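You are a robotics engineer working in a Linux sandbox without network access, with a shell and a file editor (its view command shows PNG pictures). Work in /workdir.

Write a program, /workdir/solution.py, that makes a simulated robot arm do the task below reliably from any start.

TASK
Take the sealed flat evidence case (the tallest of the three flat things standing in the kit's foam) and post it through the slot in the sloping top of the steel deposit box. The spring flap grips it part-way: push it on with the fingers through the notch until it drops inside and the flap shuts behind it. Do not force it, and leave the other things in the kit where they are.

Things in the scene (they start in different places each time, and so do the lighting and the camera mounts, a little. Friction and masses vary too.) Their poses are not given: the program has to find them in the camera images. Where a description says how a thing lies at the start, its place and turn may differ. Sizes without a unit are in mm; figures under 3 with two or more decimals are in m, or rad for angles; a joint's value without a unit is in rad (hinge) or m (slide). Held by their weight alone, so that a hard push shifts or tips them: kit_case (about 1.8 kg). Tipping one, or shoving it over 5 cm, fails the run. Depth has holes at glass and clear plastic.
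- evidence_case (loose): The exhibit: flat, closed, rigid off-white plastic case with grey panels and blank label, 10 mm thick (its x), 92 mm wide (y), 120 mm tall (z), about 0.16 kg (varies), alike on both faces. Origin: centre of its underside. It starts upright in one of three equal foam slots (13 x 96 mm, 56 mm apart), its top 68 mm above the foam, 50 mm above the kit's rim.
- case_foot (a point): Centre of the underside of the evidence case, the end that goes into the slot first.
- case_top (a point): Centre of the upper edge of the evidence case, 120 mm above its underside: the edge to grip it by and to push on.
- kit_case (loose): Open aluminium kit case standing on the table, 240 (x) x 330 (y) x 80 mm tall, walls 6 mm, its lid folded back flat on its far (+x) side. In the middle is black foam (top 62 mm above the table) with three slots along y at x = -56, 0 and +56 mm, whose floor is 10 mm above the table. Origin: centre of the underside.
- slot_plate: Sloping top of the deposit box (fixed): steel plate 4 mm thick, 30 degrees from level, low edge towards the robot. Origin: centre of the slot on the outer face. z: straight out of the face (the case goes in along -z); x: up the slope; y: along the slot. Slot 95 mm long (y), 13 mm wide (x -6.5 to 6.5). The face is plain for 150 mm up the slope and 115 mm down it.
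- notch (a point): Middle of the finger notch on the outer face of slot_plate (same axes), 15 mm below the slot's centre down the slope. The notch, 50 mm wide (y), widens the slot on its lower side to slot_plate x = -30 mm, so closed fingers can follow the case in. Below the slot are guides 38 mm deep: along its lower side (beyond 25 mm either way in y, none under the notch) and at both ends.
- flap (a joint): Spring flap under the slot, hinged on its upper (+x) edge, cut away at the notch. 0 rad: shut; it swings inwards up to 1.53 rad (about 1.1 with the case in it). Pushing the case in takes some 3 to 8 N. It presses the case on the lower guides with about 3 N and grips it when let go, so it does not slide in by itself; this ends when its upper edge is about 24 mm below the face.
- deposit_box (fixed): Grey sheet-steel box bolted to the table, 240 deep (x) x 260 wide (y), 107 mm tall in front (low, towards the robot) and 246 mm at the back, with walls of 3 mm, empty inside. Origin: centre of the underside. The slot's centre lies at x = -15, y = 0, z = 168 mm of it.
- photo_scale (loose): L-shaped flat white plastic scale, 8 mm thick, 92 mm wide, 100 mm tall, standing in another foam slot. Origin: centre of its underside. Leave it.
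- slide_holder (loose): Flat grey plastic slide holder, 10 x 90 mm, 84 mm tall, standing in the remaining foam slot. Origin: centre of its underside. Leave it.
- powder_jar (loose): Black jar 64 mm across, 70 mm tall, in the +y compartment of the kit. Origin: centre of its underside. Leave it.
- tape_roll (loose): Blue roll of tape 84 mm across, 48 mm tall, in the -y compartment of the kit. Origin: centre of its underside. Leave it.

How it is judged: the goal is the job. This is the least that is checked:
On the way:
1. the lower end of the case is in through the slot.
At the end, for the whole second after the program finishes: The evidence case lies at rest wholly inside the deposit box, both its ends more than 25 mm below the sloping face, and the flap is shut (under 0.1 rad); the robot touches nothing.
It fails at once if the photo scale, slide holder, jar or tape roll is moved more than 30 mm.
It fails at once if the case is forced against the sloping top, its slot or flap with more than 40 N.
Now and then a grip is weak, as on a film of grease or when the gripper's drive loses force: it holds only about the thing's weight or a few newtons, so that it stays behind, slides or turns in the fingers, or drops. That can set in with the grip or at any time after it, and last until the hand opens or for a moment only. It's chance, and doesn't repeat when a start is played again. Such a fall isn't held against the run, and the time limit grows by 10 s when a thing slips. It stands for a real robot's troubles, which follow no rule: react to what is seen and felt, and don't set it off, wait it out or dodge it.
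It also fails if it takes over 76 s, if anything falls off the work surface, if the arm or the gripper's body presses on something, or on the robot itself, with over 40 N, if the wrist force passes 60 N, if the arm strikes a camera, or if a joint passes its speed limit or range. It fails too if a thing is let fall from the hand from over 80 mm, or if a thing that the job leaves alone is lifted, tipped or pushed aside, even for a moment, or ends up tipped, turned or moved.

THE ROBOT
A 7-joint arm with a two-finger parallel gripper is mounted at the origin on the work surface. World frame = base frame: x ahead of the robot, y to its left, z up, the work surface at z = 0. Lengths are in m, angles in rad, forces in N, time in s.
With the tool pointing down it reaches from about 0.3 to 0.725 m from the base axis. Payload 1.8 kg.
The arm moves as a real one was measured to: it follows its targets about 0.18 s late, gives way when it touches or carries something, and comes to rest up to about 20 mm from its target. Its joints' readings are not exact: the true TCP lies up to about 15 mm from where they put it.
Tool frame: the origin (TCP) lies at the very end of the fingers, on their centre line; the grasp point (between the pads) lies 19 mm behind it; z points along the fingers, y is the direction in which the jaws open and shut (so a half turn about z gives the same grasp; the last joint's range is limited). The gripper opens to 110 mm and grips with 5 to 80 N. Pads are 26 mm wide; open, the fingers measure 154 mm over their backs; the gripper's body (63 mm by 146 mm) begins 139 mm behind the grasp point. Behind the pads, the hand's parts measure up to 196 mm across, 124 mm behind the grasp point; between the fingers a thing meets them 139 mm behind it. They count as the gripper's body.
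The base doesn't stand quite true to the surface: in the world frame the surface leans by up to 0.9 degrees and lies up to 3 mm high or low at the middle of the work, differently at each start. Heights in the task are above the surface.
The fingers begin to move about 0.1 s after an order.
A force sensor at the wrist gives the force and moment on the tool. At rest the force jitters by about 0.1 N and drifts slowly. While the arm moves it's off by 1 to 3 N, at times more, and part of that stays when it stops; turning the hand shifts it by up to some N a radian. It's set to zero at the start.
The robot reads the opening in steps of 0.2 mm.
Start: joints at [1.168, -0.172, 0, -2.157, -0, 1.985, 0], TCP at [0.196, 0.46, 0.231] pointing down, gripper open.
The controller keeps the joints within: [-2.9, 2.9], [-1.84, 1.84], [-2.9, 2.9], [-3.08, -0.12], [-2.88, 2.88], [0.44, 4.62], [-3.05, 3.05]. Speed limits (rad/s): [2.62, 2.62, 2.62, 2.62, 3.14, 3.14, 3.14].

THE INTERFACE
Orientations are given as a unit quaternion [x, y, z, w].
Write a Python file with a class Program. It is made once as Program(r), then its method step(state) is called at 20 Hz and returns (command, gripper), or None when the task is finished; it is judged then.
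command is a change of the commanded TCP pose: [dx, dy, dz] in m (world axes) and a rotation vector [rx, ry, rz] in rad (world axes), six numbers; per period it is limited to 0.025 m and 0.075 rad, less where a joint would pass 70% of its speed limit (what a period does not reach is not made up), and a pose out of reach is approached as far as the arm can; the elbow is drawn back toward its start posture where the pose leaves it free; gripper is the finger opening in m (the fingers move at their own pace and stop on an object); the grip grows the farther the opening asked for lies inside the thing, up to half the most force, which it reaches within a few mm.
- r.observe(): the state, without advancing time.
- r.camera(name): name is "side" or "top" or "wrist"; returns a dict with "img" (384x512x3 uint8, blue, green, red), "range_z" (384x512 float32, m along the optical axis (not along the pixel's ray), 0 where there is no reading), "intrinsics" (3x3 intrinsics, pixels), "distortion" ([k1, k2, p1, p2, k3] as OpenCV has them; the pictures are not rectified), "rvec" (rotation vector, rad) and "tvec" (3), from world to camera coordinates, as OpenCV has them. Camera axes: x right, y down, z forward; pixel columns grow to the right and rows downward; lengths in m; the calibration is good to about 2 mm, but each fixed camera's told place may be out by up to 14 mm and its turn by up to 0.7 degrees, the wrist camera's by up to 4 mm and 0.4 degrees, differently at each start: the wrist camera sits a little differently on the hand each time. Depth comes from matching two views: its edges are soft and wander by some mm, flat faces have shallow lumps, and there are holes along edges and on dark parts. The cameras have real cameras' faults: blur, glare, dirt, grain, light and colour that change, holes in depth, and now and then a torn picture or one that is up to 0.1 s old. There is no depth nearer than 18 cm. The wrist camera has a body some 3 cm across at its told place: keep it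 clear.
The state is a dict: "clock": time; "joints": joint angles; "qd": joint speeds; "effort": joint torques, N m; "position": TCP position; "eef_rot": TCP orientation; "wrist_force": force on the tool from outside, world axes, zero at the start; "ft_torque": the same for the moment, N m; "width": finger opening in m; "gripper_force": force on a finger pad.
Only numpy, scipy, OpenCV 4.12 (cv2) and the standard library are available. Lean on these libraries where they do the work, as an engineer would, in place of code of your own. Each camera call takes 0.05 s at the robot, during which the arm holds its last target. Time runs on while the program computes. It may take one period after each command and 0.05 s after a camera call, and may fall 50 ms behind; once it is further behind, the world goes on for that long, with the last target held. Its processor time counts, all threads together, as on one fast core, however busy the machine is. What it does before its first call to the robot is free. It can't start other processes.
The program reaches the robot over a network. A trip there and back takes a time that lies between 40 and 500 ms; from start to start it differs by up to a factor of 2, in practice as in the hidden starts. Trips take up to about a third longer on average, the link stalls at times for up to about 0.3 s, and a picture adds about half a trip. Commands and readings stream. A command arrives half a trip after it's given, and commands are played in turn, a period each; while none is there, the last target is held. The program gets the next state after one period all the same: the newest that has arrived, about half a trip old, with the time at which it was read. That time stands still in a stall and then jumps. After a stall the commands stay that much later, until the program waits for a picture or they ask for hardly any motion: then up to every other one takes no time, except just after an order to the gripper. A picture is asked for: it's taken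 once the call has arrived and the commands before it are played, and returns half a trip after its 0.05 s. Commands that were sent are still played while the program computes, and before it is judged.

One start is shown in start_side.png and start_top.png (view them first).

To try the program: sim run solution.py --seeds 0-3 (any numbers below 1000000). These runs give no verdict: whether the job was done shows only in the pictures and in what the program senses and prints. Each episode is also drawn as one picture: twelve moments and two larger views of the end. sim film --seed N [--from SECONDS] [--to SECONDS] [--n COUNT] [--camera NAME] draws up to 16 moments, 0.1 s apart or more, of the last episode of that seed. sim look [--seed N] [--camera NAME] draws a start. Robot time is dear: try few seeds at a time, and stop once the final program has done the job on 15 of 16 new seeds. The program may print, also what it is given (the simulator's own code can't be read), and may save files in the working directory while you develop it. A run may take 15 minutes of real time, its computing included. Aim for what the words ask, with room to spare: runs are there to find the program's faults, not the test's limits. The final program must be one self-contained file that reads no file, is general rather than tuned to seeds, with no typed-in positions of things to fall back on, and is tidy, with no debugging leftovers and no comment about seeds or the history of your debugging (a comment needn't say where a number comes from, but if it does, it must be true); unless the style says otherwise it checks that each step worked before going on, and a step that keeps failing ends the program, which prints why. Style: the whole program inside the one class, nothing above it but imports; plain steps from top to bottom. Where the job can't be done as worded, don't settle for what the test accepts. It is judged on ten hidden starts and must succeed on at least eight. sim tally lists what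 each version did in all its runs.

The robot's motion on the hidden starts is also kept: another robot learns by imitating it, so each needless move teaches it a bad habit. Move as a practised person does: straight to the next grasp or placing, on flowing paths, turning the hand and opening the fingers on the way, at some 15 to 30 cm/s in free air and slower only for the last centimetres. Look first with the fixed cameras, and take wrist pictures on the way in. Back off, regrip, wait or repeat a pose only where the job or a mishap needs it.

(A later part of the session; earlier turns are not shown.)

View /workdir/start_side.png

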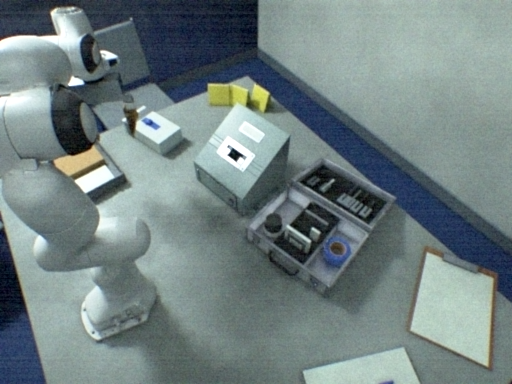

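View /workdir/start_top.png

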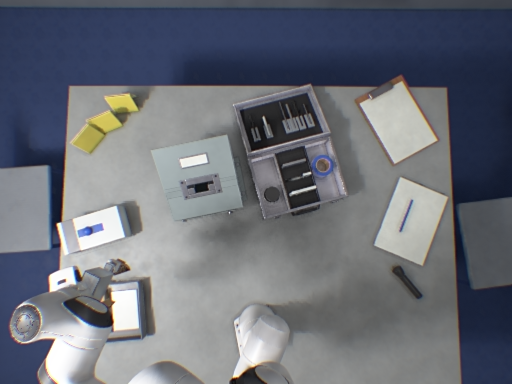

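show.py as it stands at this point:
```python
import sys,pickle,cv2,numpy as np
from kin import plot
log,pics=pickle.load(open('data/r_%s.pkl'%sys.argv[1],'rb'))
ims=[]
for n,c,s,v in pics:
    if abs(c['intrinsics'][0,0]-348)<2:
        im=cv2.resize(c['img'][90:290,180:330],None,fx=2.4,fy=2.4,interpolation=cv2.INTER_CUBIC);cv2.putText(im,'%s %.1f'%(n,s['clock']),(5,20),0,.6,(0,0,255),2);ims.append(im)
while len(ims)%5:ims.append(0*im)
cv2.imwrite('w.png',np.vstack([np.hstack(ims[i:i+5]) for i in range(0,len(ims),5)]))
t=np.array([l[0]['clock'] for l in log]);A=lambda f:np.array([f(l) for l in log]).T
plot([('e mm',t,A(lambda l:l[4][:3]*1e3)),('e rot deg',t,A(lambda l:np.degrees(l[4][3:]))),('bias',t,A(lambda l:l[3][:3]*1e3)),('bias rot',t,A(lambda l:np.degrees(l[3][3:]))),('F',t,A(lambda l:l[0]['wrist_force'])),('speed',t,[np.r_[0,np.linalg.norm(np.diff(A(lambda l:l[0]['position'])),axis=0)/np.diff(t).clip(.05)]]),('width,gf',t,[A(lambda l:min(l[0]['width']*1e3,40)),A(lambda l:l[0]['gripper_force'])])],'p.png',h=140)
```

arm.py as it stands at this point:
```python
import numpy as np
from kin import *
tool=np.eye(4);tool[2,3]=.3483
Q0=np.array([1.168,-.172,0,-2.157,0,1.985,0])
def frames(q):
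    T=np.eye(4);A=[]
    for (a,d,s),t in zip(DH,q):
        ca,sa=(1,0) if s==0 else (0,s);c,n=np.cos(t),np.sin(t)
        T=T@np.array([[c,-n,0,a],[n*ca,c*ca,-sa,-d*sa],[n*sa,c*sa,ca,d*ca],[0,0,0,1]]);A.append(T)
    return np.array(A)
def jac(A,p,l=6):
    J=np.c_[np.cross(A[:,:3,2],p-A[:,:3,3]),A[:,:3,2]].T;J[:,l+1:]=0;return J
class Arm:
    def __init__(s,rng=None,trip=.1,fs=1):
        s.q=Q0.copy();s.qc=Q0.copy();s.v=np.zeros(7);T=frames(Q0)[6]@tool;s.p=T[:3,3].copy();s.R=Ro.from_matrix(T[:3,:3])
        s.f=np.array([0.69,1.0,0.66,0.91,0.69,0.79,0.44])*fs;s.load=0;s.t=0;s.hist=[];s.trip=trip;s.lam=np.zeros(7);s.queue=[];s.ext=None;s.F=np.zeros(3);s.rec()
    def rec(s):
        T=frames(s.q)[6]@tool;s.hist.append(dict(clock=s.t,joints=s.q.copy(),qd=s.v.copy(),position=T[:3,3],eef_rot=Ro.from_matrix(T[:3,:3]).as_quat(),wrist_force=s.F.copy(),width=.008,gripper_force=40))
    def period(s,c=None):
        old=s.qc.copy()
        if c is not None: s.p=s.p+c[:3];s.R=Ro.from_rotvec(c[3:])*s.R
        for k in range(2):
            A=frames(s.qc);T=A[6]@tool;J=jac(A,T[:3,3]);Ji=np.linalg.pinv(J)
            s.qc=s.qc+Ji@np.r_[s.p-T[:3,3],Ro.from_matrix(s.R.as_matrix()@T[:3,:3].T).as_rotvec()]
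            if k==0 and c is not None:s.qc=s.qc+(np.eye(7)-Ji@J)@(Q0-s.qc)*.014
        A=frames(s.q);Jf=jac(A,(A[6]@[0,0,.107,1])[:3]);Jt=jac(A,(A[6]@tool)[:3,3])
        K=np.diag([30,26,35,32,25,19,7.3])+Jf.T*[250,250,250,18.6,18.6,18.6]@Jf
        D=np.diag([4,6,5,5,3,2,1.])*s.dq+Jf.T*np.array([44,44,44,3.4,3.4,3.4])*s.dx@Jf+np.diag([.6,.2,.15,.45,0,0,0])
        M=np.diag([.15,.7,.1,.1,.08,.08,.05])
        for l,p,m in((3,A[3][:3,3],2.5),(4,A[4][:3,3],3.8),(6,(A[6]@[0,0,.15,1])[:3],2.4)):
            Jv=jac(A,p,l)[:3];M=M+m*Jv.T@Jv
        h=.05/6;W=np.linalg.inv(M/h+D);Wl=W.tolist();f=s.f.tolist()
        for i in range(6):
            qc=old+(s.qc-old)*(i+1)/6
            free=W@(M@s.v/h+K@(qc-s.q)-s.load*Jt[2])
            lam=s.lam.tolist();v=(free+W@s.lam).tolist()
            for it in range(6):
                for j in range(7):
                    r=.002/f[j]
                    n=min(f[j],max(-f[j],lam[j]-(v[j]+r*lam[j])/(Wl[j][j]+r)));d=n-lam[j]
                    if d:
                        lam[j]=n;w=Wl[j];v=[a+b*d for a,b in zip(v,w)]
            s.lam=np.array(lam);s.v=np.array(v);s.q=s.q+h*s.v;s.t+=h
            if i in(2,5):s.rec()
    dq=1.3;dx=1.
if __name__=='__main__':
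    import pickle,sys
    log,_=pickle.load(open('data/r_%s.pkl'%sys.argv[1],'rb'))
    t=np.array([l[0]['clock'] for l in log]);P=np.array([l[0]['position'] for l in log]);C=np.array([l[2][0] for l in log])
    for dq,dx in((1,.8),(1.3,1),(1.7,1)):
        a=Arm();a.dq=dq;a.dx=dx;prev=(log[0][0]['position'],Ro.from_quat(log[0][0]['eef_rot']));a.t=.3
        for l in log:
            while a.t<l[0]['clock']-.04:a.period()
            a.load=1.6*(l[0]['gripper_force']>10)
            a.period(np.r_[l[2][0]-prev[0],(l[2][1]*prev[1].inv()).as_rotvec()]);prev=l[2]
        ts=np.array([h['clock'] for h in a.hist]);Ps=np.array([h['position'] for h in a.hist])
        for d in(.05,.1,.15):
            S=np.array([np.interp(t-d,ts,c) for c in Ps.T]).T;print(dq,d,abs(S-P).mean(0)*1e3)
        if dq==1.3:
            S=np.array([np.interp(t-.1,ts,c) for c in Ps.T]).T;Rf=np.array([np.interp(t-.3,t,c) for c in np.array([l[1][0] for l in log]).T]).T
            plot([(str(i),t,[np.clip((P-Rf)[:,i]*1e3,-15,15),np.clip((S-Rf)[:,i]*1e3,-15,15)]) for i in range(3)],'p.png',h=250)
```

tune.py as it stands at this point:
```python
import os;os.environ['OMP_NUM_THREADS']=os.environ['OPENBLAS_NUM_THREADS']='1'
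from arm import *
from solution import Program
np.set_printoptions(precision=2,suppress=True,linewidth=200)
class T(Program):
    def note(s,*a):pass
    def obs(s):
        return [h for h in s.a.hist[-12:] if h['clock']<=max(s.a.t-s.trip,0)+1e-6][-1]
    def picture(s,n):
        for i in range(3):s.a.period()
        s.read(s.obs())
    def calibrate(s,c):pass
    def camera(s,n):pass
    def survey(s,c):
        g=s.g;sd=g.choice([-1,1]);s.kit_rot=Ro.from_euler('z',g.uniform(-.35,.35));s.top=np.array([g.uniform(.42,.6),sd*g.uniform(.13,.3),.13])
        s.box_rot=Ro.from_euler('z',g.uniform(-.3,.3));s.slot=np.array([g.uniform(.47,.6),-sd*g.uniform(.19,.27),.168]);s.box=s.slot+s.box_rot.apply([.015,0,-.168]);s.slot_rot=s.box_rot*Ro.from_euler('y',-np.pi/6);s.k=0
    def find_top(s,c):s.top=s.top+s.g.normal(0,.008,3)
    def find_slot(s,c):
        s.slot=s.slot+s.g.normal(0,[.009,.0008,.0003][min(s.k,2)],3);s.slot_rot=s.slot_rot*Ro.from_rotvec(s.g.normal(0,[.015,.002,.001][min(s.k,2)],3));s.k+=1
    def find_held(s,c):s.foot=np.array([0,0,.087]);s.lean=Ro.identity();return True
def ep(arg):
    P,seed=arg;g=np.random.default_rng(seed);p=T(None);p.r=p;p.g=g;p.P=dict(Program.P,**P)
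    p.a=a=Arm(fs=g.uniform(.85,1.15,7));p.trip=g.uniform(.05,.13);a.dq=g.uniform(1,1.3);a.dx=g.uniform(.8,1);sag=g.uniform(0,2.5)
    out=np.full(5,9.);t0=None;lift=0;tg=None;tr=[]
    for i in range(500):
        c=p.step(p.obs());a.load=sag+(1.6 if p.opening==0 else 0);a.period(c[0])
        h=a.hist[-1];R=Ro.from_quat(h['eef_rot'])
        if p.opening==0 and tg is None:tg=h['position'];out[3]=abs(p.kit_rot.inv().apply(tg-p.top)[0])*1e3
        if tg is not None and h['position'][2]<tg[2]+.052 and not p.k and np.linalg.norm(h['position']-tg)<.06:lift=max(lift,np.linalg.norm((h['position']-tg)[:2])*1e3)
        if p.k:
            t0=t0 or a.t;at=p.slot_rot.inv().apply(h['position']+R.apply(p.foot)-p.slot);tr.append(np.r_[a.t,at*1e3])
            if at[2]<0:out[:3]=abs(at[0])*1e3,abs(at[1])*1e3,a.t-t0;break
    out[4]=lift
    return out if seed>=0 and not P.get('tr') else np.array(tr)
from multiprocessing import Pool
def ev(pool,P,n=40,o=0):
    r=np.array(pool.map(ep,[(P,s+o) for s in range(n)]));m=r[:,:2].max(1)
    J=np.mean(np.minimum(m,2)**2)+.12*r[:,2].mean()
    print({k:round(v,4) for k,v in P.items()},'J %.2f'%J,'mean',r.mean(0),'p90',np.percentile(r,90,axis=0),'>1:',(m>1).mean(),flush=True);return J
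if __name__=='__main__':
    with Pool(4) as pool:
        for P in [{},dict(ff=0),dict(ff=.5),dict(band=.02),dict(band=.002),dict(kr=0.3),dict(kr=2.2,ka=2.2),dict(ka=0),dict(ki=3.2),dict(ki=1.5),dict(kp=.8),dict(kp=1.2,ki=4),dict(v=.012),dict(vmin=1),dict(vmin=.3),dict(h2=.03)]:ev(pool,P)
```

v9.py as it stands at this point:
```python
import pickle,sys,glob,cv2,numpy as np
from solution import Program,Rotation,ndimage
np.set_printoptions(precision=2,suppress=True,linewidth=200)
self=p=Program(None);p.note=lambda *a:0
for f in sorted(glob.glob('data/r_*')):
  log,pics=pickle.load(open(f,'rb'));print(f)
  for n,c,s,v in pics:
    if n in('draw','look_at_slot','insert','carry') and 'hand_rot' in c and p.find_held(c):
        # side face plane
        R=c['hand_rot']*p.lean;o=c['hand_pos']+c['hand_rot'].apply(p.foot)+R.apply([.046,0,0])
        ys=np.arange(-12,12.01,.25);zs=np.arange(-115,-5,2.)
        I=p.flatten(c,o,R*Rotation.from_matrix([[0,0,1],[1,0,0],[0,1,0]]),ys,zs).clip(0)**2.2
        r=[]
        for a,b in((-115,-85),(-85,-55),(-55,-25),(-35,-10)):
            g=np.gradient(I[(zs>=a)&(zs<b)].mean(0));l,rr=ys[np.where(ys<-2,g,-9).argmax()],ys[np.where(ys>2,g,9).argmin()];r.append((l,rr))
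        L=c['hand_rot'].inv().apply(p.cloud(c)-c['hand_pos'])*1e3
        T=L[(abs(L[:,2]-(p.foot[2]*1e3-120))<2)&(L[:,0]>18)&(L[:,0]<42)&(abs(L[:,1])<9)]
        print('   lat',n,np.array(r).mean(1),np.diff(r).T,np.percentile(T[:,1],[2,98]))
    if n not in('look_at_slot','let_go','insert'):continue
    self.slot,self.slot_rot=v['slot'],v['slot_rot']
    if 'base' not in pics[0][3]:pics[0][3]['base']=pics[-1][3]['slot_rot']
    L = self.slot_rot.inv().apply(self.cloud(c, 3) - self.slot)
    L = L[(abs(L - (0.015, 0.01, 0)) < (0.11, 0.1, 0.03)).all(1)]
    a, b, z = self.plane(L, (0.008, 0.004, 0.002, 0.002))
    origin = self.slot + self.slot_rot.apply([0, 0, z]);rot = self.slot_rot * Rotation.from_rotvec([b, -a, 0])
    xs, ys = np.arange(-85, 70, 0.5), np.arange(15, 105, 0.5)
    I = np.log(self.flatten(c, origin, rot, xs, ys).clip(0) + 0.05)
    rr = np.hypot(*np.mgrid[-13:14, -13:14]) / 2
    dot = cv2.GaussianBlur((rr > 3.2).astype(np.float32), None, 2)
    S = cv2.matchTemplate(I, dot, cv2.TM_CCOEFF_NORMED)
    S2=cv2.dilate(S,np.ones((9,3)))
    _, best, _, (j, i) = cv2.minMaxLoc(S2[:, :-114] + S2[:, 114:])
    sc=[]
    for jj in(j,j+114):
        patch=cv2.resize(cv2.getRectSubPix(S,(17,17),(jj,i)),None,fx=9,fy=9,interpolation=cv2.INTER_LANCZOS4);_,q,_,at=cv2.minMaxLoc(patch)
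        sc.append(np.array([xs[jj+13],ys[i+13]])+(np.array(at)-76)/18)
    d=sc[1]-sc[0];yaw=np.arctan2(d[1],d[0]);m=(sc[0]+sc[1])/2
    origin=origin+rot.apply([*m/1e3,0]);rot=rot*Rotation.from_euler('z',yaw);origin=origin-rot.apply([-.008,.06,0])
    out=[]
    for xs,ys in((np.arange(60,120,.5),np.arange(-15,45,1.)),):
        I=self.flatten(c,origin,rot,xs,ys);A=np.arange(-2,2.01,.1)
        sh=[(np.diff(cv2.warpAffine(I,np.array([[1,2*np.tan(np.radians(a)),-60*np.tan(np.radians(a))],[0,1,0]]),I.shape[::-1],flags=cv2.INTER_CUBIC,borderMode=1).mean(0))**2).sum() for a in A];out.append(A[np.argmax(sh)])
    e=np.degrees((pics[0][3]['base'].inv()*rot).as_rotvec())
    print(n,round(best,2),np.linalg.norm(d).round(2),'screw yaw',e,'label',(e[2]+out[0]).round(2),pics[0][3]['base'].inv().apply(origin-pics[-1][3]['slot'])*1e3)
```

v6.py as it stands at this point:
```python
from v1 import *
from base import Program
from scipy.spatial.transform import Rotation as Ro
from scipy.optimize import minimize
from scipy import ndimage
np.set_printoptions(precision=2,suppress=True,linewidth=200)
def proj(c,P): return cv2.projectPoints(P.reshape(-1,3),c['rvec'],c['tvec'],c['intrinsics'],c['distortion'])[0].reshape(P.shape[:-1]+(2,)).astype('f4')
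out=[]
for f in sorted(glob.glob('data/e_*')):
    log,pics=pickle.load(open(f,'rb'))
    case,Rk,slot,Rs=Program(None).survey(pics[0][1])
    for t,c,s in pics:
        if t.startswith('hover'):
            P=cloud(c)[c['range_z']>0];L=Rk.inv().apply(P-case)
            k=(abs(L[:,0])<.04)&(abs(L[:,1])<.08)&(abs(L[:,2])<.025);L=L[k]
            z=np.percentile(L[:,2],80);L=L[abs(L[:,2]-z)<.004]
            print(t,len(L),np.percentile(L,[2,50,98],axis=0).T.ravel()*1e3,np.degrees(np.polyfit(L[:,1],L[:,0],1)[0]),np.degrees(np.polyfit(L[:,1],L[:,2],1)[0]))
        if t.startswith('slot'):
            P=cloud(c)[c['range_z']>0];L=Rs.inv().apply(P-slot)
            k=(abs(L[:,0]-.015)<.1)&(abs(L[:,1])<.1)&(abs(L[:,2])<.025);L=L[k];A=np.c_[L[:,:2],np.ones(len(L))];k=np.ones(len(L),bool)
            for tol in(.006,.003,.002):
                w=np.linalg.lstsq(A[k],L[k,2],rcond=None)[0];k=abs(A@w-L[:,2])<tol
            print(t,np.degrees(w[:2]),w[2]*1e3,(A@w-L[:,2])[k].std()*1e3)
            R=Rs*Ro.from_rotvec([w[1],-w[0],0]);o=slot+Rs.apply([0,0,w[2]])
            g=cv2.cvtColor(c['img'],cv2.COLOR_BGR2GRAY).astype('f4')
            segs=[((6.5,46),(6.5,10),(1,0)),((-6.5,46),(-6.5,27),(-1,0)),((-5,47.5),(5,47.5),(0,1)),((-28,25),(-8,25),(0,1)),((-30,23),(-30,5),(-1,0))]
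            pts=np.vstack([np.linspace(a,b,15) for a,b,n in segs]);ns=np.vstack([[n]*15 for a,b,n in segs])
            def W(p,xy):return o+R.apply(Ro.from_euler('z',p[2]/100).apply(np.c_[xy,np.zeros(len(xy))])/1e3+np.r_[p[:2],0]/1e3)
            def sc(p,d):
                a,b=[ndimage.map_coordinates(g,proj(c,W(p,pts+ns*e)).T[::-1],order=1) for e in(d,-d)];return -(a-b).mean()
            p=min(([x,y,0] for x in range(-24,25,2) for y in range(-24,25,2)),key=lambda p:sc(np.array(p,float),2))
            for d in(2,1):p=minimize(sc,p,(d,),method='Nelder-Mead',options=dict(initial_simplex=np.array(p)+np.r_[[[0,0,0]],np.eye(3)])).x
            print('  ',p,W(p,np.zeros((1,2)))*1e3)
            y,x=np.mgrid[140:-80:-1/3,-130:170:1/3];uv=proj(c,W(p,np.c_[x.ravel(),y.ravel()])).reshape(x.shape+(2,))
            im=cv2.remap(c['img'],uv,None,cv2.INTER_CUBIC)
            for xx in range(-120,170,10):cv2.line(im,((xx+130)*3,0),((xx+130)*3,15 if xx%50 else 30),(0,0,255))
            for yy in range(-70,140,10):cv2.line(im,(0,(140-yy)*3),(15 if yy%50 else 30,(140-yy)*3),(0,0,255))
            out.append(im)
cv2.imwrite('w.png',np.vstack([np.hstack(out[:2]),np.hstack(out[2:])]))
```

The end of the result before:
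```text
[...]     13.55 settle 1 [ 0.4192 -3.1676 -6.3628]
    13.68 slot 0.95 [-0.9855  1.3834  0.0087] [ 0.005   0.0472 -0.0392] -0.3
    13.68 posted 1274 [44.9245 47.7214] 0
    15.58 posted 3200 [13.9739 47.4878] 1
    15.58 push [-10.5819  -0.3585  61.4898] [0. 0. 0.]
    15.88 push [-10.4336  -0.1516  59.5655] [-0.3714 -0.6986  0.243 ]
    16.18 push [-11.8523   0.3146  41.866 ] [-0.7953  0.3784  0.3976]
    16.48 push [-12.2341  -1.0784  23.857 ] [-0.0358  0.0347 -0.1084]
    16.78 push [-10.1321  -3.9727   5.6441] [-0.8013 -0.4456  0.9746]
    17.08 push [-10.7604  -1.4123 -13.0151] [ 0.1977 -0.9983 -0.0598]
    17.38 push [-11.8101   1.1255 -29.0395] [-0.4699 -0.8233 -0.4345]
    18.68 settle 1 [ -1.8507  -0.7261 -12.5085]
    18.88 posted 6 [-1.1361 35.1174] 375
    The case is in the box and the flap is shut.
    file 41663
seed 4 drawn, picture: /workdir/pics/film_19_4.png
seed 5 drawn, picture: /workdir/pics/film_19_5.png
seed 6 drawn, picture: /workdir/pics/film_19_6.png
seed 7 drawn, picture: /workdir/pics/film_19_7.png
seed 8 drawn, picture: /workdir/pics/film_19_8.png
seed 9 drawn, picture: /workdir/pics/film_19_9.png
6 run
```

```bash
cd /workdir; cat > v10.py <<'E'
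import pickle,sys,numpy as np
from scipy.spatial.transform import Rotation as Ro
np.set_printoptions(precision=2,suppress=True,linewidth=200)
for f,t0,t1 in((35721,9.8,11.9),(23066,11.6,13),(23066,18.3,18.9),(9362,8.4,11)):
    log,pics=pickle.load(open('data/r_%d.pkl'%f,'rb'));print(f)
    v=[p[3] for p in pics if p[2]['clock']>t1][0];S=v['slot_rot'];b=None
    for l in log[::2]:
        s=l[0]
        if t0<s['clock']<t1:
            R=Ro.from_quat(s['eef_rot']);at=S.inv().apply(s['position']+R.apply(l[5])-v['slot'])
            if b is None:b=s
            print(round(s['clock'],2),at*1e3,'rot',np.degrees(S.inv().apply((R*l[1][1].inv()).as_rotvec())),'F',S.inv().apply(s['wrist_force']-b['wrist_force']),'M',S.inv().apply(s['ft_torque']-b['ft_torque']),'qd',s['qd']*100)
E
python3 v10.py; python3 show.py 23066
```

View /workdir/w.png

```text
35721
9.81 [ 2.03 -2.43 24.6 ] rot [ 0.35 -0.09 -0.49] F [0. 0. 0.] M [0. 0. 0.] qd [-4.61 16.4   9.15 -0.05  7.27  9.05  0.02]
9.9 [ 0.68 -1.35 20.49] rot [ 0.25  0.21 -0.43] F [-1.52  0.37  0.78] M [0.03 0.01 0.  ] qd [-1.9   9.53  4.93 -0.03  2.66  4.86 -0.06]
10.0 [-0.03 -1.15 18.45] rot [ 0.07  0.39 -0.26] F [-0.73  0.3   0.32] M [ 0.02  0.02 -0.  ] qd [-8.21  4.37 10.73 -0.22 -0.26  2.74  0.  ]
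10.11 [ 0.62 -1.35 17.97] rot [-0.16  0.33 -0.18] F [-0.9   0.77  0.29] M [ 0.04 -0.02 -0.02] qd [-8.02  2.26  9.26 -2.19  5.29  5.66  0.02]
10.2 [ 1.1  -1.26 17.43] rot [-0.22  0.19 -0.35] F [-0.56  1.3   0.86] M [ 0.04 -0.02 -0.01] qd [-6.96  1.88  6.74 -3.42  7.78  6.55 -2.51]
10.31 [ 0.96 -0.83 16.15] rot [-0.18  0.07 -0.47] F [-0.69  0.49  0.54] M [ 0.03 -0.01 -0.02] qd [-5.93  2.69  5.39 -3.37 10.11  6.41 -7.49]
10.4 [ 0.36 -0.47 14.64] rot [-0.11  0.02 -0.48] F [-1.1   0.96  0.72] M [ 0.02  0.01 -0.02] qd [-5.74  4.29  4.8  -2.94  9.97  5.95 -8.72]
10.51 [-0.46 -0.22 12.59] rot [-0.05  0.03 -0.43] F [-1.33  0.49  0.41] M [ 0.02  0.02 -0.01] qd [-5.06  5.33  4.74 -1.85  9.32  5.19 -8.54]
10.61 [-0.88 -0.09 10.68] rot [-0.02  0.05 -0.36] F [-0.95  0.76  0.55] M [ 0.03  0.02 -0.  ] qd [-5.15  6.13  5.63 -0.33  9.22  5.02 -7.81]
10.71 [-0.9   0.    8.76] rot [-0.02  0.06 -0.31] F [-0.75  0.55  0.28] M [ 0.02  0.02 -0.01] qd [-4.73  6.61  5.83  0.09  8.82  5.59 -7.25]
10.81 [-0.73  0.1   6.86] rot [-0.02  0.05 -0.27] F [-0.79  0.24  0.2 ] M [ 0.02  0.01 -0.01] qd [-4.66  6.54  5.79 -0.16  9.01  5.52 -6.71]
10.91 [-0.56  0.24  4.94] rot [-0.02  0.04 -0.24] F [-0.92  0.81  0.74] M [ 0.02  0.01 -0.01] qd [-4.7   6.32  5.44 -0.08  8.63  5.37 -6.52]
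11.01 [-0.45  0.32  3.1 ] rot [-0.02  0.04 -0.21] F [-0.8   0.99  0.75] M [ 0.03  0.01 -0.01] qd [-4.57  6.09  4.83 -0.13  8.51  5.24 -6.62]
11.11 [-0.49  0.34  1.26] rot [-0.01  0.04 -0.18] F [-0.84  0.64  0.46] M [ 0.03  0.   -0.01] qd [-4.51  6.11  5.02  0.13  8.34  4.66 -6.9 ]
11.2 [-0.57  0.23 -0.35] rot [-0.01  0.05 -0.17] F [-0.82  0.63  0.4 ] M [ 0.02  0.01 -0.01] qd [-4.56  5.64  4.78  0.27  7.91  4.74 -6.43]
11.31 [-0.58  0.14 -2.18] rot [ 0.    0.04 -0.15] F [-1.25  1.15  2.79] M [ 0.17  0.1  -0.01] qd [-4.23  4.63  4.83  0.1   8.73  5.29 -6.47]
11.41 [ 0.36  0.58 -2.53] rot [ 0.03 -0.07 -0.15] F [-1.63  1.22  3.97] M [-0.05  0.35 -0.04] qd [-5.75  0.94  5.31  0.12  5.42  0.29 -3.57]
11.5 [ 0.37  0.5  -2.52] rot [ 0.05 -0.09 -0.18] F [-1.45  1.32  4.38] M [ 0.07  0.39 -0.04] qd [-4.97  0.86  4.67  0.16  6.95 -0.01 -5.64]
11.61 [ 0.6   0.67 -2.63] rot [ 0.11 -0.13 -0.19] F [-2.03  1.59  6.05] M [ 0.16  0.52 -0.05] qd [-4.03  1.12  4.43  0.04  6.95  0.76 -5.39]
11.7 [ 0.81  1.03 -2.88] rot [ 0.17 -0.17 -0.2 ] F [-2.41  2.02  7.17] M [ 0.19  0.69 -0.07] qd [-3.94  1.53  4.58  0.02  6.95  1.04 -5.1 ]
11.81 [ 1.14  1.45 -3.08] rot [ 0.23 -0.21 -0.22] F [-2.26  2.16  9.36] M [ 0.23  0.89 -0.09] qd [-3.9   1.36  4.16 -0.13  6.23  0.81 -4.4 ]
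23066
11.71 [-0.74  0.16  9.33] rot [-0.05  0.1   0.01] F [0. 0. 0.] M [0. 0. 0.] qd [ 0.38  2.68 -0.02 -0.04 -0.54  1.64  0.31]
11.8 [-0.8   0.2   8.89] rot [-0.06  0.11  0.03] F [-0.06 -0.36 -0.15] M [0.01 0.   0.  ] qd [ 1.18  1.55 -1.38  0.2  -4.09  1.57  2.96]
11.91 [-0.27  0.1   8.44] rot [-0.1   0.03  0.03] F [-0.03  0.3   0.17] M [ 0.01 -0.   -0.  ] qd [ 3.82  3.2  -4.35 -0.31 -7.97  3.89  6.2 ]
11.93 [-0.19  0.01  8.31] rot [-0.11  0.02  0.03] F [ 0.24 -0.13 -0.23] M [ 0.01 -0.   -0.01] qd [ 4.15  3.18 -4.67 -0.52 -8.45  3.98  6.43]
12.1 [ 0.1  -0.17  6.26] rot [-0.14 -0.04  0.03] F [-0.07 -0.15 -0.32] M [ 0.    0.01 -0.  ] qd [ 4.05  5.03 -4.56 -0.09 -9.19  4.77  6.73]
12.21 [ 0.62 -0.22  4.61] rot [-0.16 -0.11  0.02] F [0.48 0.04 0.04] M [ 0.01 -0.    0.  ] qd [ 3.16  6.27 -3.92  0.06 -8.66  6.33  6.33]
12.3 [ 1.   -0.25  2.91] rot [-0.17 -0.15  0.02] F [ 0.16 -0.03 -0.19] M [ 0.01 -0.   -0.  ] qd [ 3.15  6.81 -4.38 -0.09 -8.23  6.81  5.7 ]
12.4 [ 0.91 -0.34  0.67] rot [-0.16 -0.14  0.01] F [-0.32  0.16  0.05] M [ 0.02  0.01 -0.  ] qd [ 3.2   7.27 -4.91 -0.61 -7.97  6.58  5.37]
12.5 [ 0.93 -0.22 -1.37] rot [-0.13 -0.13  0.01] F [-0.85  0.55  3.78] M [ 0.16  0.16 -0.01] qd [ 4.45  5.79 -4.94  0.32 -6.8   7.9   5.34]
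12.61 [ 1.51  0.53 -1.77] rot [-0.09 -0.23 -0.01] F [-0.77  0.12  3.8 ] M [-0.18  0.36 -0.02] qd [ 4.35  0.71 -4.37 -0.14 -8.05 -0.1   6.99]
12.7 [ 1.51  0.45 -1.78] rot [-0.13 -0.24 -0.04] F [-0.83  0.41  4.19] M [-0.09  0.37 -0.04] qd [ 4.42  0.9  -4.48  0.19 -5.77  0.15  5.  ]
12.81 [ 1.51  0.53 -1.86] rot [-0.13 -0.24 -0.04] F [-0.75  0.36  4.46] M [-0.12  0.41 -0.04] qd [ 4.83  1.11 -5.21  0.02 -5.69  0.25  3.93]
12.91 [ 1.53  0.59 -1.88] rot [-0.12 -0.25 -0.04] F [-0.63  0.47  4.81] M [-0.12  0.41 -0.05] qd [ 4.77  0.8  -5.37 -0.03 -5.46  0.07  4.3 ]
23066
18.4 [1.17 0.19 1.1 ] rot [-0.02 -0.02  0.01] F [0. 0. 0.] M [0. 0. 0.] qd [-0.11  1.85 -0.32 -1.86 -2.65  6.37  2.48]
18.49 [1.51 0.52 0.07] rot [ 0.03 -0.13  0.01] F [-0.07  0.33 -0.37] M [-0.01  0.01 -0.01] qd [ 0.07  3.7  -0.6  -1.79 -2.66  6.59  2.23]
18.59 [ 1.83  1.08 -0.41] rot [ 0.06 -0.21  0.01] F [-1.06 -0.78  5.8 ] M [-0.24  0.42  0.01] qd [ 0.37  0.04 -0.14 -0.03 -2.17  0.33  1.6 ]
18.7 [ 1.87  1.02 -0.4 ] rot [ 0.05 -0.22  0.01] F [-1.5  -0.65  5.81] M [-0.21  0.54  0.02] qd [ 0.86  0.09 -1.11  0.11 -0.58 -0.    0.24]
18.8 [ 1.92  1.02 -0.37] rot [ 0.06 -0.22  0.01] F [-1.17 -0.42  5.18] M [-0.14  0.54  0.02] qd [ 0.79 -0.05 -0.98 -0.12 -0.69  0.05 -0.05]
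18.89 [ 1.96  1.02 -0.35] rot [ 0.07 -0.22  0.01] F [-1.3  -0.42  4.89] M [-0.11  0.54  0.02] qd [ 0.52 -0.14 -0.7  -0.29 -0.85 -0.01  0.34]
9362
8.44 [-1.23 -0.84 21.2 ] rot [-0.19  0.16 -0.44] F [0. 0. 0.] M [0. 0. 0.] qd [-3.9  12.39  6.96 -2.37  5.34  7.61 -0.01]
8.53 [-2.34  0.04 18.42] rot [-0.24  0.38 -0.41] F [ 0.04 -0.03  0.46] M [-0.03 -0.06 -0.  ] qd [-2.03  7.79  4.18 -0.    8.66  2.12 -5.25]
8.63 [-2.52  1.82 17.11] rot [-0.03  0.44 -0.4 ] F [ 0.64 -0.12  0.75] M [ 0.02 -0.03  0.  ] qd [ -6.     2.72   6.68   0.26  15.35   1.65 -10.7 ]
8.74 [-1.22  2.33 17.25] rot [ 0.14  0.23 -0.46] F [0.3  0.22 0.88] M [-0.   -0.07  0.  ] qd [ -8.06   3.28   7.12   0.08  14.68   3.85 -11.83]
8.84 [-0.09  1.82 17.05] rot [ 0.19  0.04 -0.48] F [ 0.36 -0.1   0.3 ] M [-0.02 -0.05  0.01] qd [ -8.28   5.     6.8    0.01  13.97   4.8  -11.91]
8.93 [ 0.33  0.92 16.09] rot [ 0.17 -0.05 -0.47] F [ 0.42 -0.26  0.12] M [-0.02 -0.05  0.  ] qd [ -8.76   7.81   7.29  -0.16  13.16   5.77 -11.25]
9.03 [ 0.04 -0.08 14.03] rot [ 0.09 -0.03 -0.44] F [ 0.87 -0.52  0.03] M [-0.02 -0.05  0.01] qd [ -8.52  10.21   8.39   0.01  12.77   6.25 -10.48]
9.13 [-0.7  -0.72 11.25] rot [ 0.    0.09 -0.4 ] F [ 0.99 -1.21  0.32] M [-0.03 -0.05  0.01] qd [-8.52 10.96  9.07 -0.21 12.95  5.97 -9.45]
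9.23 [-1.22 -0.67  8.47] rot [-0.06  0.2  -0.34] F [ 0.01 -0.39  0.26] M [-0.02 -0.03  0.01] qd [-8.35 10.28  9.72  0.16 13.31  5.92 -8.81]
9.34 [-1.37 -0.19  5.83] rot [-0.08  0.27 -0.28] F [ 0.33 -0.25  0.44] M [-0.01 -0.04 -0.  ] qd [-7.38  8.31  9.35  0.4  13.49  5.42 -9.24]
9.43 [-1.18  0.26  4.05] rot [-0.07  0.27 -0.24] F [-0.02 -0.1   0.19] M [-0.   -0.05 -0.01] qd [-7.31  7.02  8.47 -0.01 13.18  4.92 -9.52]
9.54 [-0.95  0.79  2.9 ] rot [-0.02  0.25 -0.2 ] F [ 0.05 -0.14  0.26] M [-0.01 -0.05 -0.01] qd [-8.85  2.6   9.25  0.1  11.97 -0.06 -9.86]
9.64 [-0.08  0.97  3.6 ] rot [ 0.05  0.11 -0.17] F [ 0.14 -0.33  0.58] M [-0.   -0.05  0.  ] qd [-10.55  -0.01   9.9   -0.06  11.04  -0.66  -9.55]
9.73 [0.54 0.52 4.4 ] rot [ 0.06 -0.01 -0.15] F [ 0.4  -0.46  0.69] M [-0.01 -0.01  0.  ] qd [-8.89  0.09  8.11 -0.02  8.03  0.28 -7.17]
9.84 [1.19 0.03 5.22] rot [ 0.07 -0.14 -0.15] F [ 0.94 -0.23  0.61] M [-0.03 -0.05  0.01] qd [-8.51  0.18  7.27  0.1   8.53 -0.22 -7.09]
9.93 [ 1.82 -0.22  5.92] rot [ 0.07 -0.24 -0.15] F [ 0.66 -0.13  0.61] M [-0.03 -0.03  0.01] qd [-8.09  0.11  8.01 -0.33  8.24  0.01 -6.46]
10.03 [2.21 0.12 6.39] rot [ 0.13 -0.33 -0.14] F [ 0.31 -0.51  0.38] M [-0.04 -0.04 -0.01] qd [-7.62  0.22  8.07 -1.24  8.34 -0.12 -6.14]
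10.14 [1.91 1.03 6.47] rot [ 0.19 -0.35 -0.12] F [ 0.61 -0.26  0.85] M [-0.03 -0.04 -0.  ] qd [-8.31 -0.13  9.06 -2.02  7.43 -0.24 -5.12]
10.23 [1.24 1.67 6.31] rot [ 0.23 -0.33 -0.1 ] F [ 0.45 -0.48  0.57] M [-0.01 -0.03  0.01] qd [-8.67  0.94  9.08 -1.84  7.17 -0.12 -5.27]
10.33 [0.34 2.06 5.92] rot [ 0.24 -0.26 -0.08] F [ 0.52 -0.35  0.29] M [-0.01 -0.02  0.01] qd [-8.91  1.9   8.39 -0.97  7.31 -0.11 -5.52]
10.44 [-0.44  1.83  5.35] rot [ 0.23 -0.19 -0.08] F [ 0.6  -0.49  0.77] M [-0.03 -0.05  0.01] qd [-8.31  2.8   7.56 -0.06  7.47  0.08 -5.98]
10.53 [-1.06  1.6   4.8 ] rot [ 0.23 -0.13 -0.07] F [ 0.45 -0.35  0.37] M [-0.03 -0.03  0.02] qd [-7.84  3.2   7.24  0.3   7.72  0.07 -6.15]
10.63 [-1.78  1.31  4.17] rot [ 0.23 -0.06 -0.07] F [ 0.69 -0.25  0.76] M [-0.03 -0.03  0.01] qd [-7.73  3.03  7.12  0.09  7.34 -0.18 -5.86]
10.73 [-2.16  1.14  3.56] rot [ 0.21 -0.01 -0.07] F [ 0.56 -0.44  0.65] M [-0.03 -0.03  0.01] qd [-7.22  2.69  7.57  0.02  7.26  1.07 -4.85]
10.83 [-2.12  1.1   3.07] rot [ 0.19 -0.02 -0.06] F [ 0.52 -0.6   0.65] M [-0.02 -0.04  0.01] qd [-7.11  2.75  7.86 -0.12  6.88  1.5  -4.33]
10.93 [-1.93  1.24  2.58] rot [ 0.17 -0.03 -0.06] F [ 0.17 -0.41  0.57] M [-0.02 -0.03  0.01] qd [-6.7   2.54  7.47  0.13  6.53  1.72 -4.42]
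```

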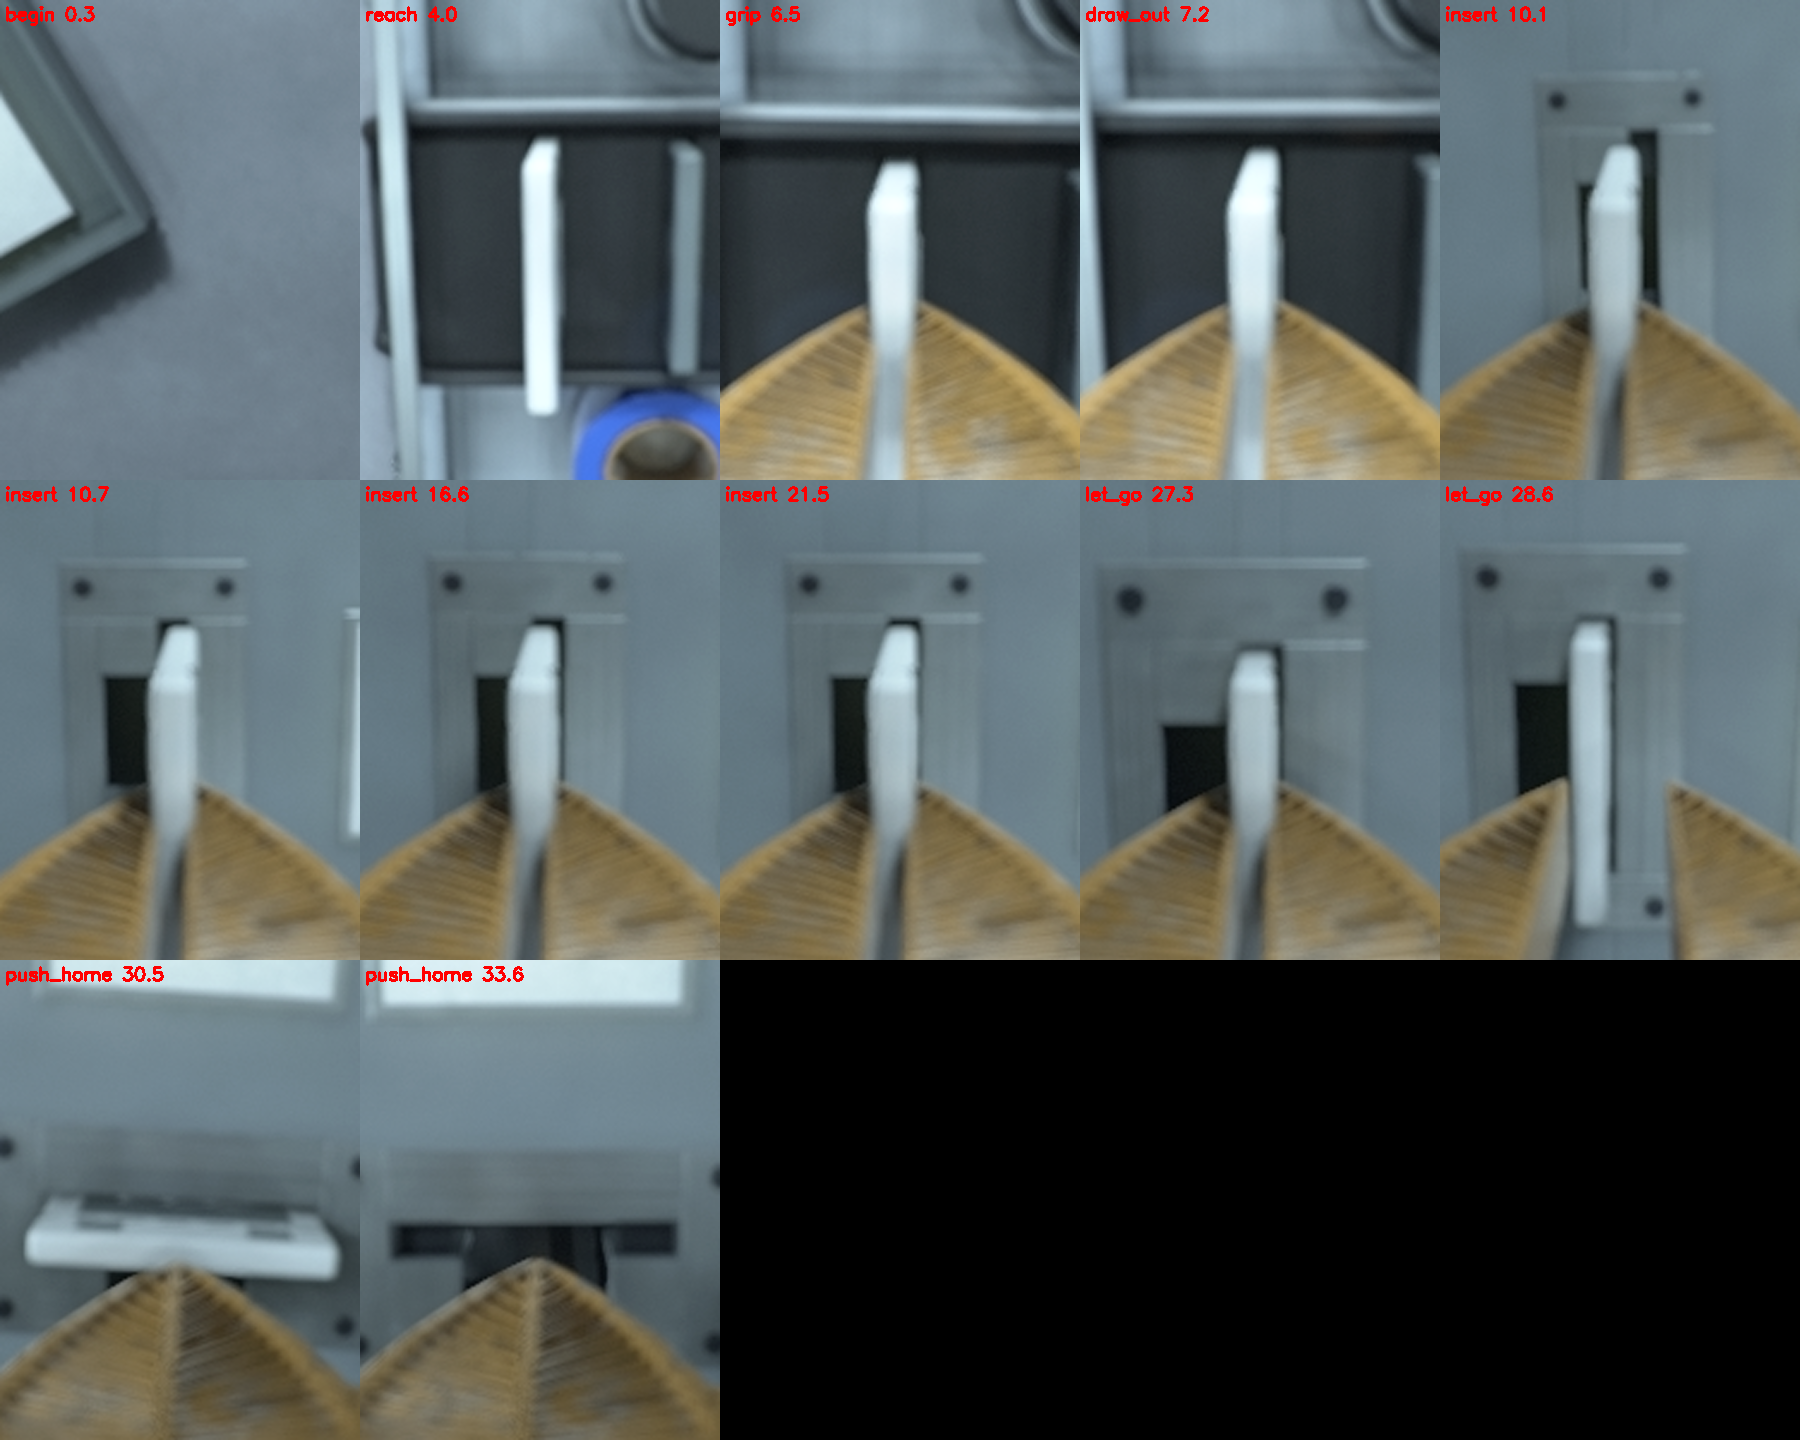

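```bash
cd /workdir; python3 - <<'E'
s=open('arm.py').read()
s=s.replace("M=M+m*Jv.T@Jv","M=M+s.ms*m*Jv.T@Jv").replace("dq=1.3;dx=1.","dq=1.3;dx=1.;ms=1.;dw=1.;ks=1.;kx=1.").replace("np.diag([4,6,5,5,3,2,1.])*s.dq","np.diag([4,6,5,5,3*s.dw,2*s.dw,s.dw])*s.dq").replace("K=np.diag([30,26,35,32,25,19,7.3])+Jf.T*[250,250,250,18.6,18.6,18.6]@Jf","K=np.diag([30,26,35,32,25,19,7.3])*s.ks+Jf.T*np.r_[[250*s.kx]*3,18.6,18.6,18.6]@Jf")
open('arm.py','w').write(s)
E
cat > cal.py <<'E'
import os;os.environ['OMP_NUM_THREADS']=os.environ['OPENBLAS_NUM_THREADS']='1'
from arm import *
import pickle
from scipy import ndimage,optimize
from multiprocessing import Pool
np.set_printoptions(precision=2,suppress=True,linewidth=200)
L=[pickle.load(open('data/r_%d.pkl'%f,'rb')) for f in(35721,27862,2254,23066,9362,41663,24640,50039)]
L=[[l for l in log if l[0]['clock']<[p[2]['clock'] for p in pics if p[0] in('insert','look_at_slot')][1]+1.4] for log,pics in L]
def rep(arg):
    k,x=arg;log=L[k];t=np.array([l[0]['clock'] for l in log]);P=np.array([l[0]['position'] for l in log])
    a=Arm(fs=x[6]);a.dq,a.dx,a.ms,a.dw,a.ks,a.kx=x[:6];prev=(log[0][0]['position'],Ro.from_quat(log[0][0]['eef_rot']));a.t=t[1]-.05
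    a.p=a.p
    for l in log:
        while a.t<l[0]['clock']-.04:a.period()
        a.load=x[7]+1.6*(l[0]['gripper_force']>10)
        a.period(np.r_[l[2][0]-prev[0],(l[2][1]*prev[1].inv()).as_rotvec()]);prev=l[2]
    ts=np.array([h['clock'] for h in a.hist]);Ps=np.array([h['position'] for h in a.hist])
    v=np.linalg.norm(np.gradient(P,axis=0),axis=1)/.05;w=1/(1+(ndimage.maximum_filter1d(v,5)/.08)**2)
    best=None
    for d in np.arange(0,.2,.01):
        e=(np.array([np.interp(t-d,ts,c) for c in Ps.T]).T-P)*1e3;e=(e-.8*ndimage.gaussian_filter1d(e*w[:,None],12,axis=0)/ndimage.gaussian_filter1d(w,12)[:,None])*w[:,None];J=abs(e).mean()
        if best is None or J<best[0]:best=(J,d)
    return best
with Pool(4) as pool:
    def f(x):
        r=np.array(pool.map(rep,[(k,x) for k in range(len(L))]));f.r=r;return r[:,0].mean()
    x0=np.array([1.2,.9,1,1,1,1,1,2.]);print(f(x0),f.r.T)
    s=optimize.minimize(f,x0,method='Nelder-Mead',options=dict(maxfev=260,initial_simplex=x0*(1+np.r_[[[0]*8],np.eye(8)*.25])));print(s.x,f(s.x),f.r.T)
E
time python3 cal.py
```

```text
0.4621513642779582 [[0.44 0.33 0.55 0.58 0.41 0.4  0.52 0.47]
 [0.1  0.09 0.13 0.12 0.07 0.07 0.11 0.1 ]]
[1.36 0.77 0.8  0.77 1.08 1.45 0.62 1.69] 0.32556246125686106 [[0.31 0.26 0.41 0.43 0.27 0.27 0.33 0.33]
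 [0.18 0.16 0.19 0.18 0.15 0.13 0.18 0.17]]

real	2m23.977s
user	8m16.370s
sys	0m0.539s
```

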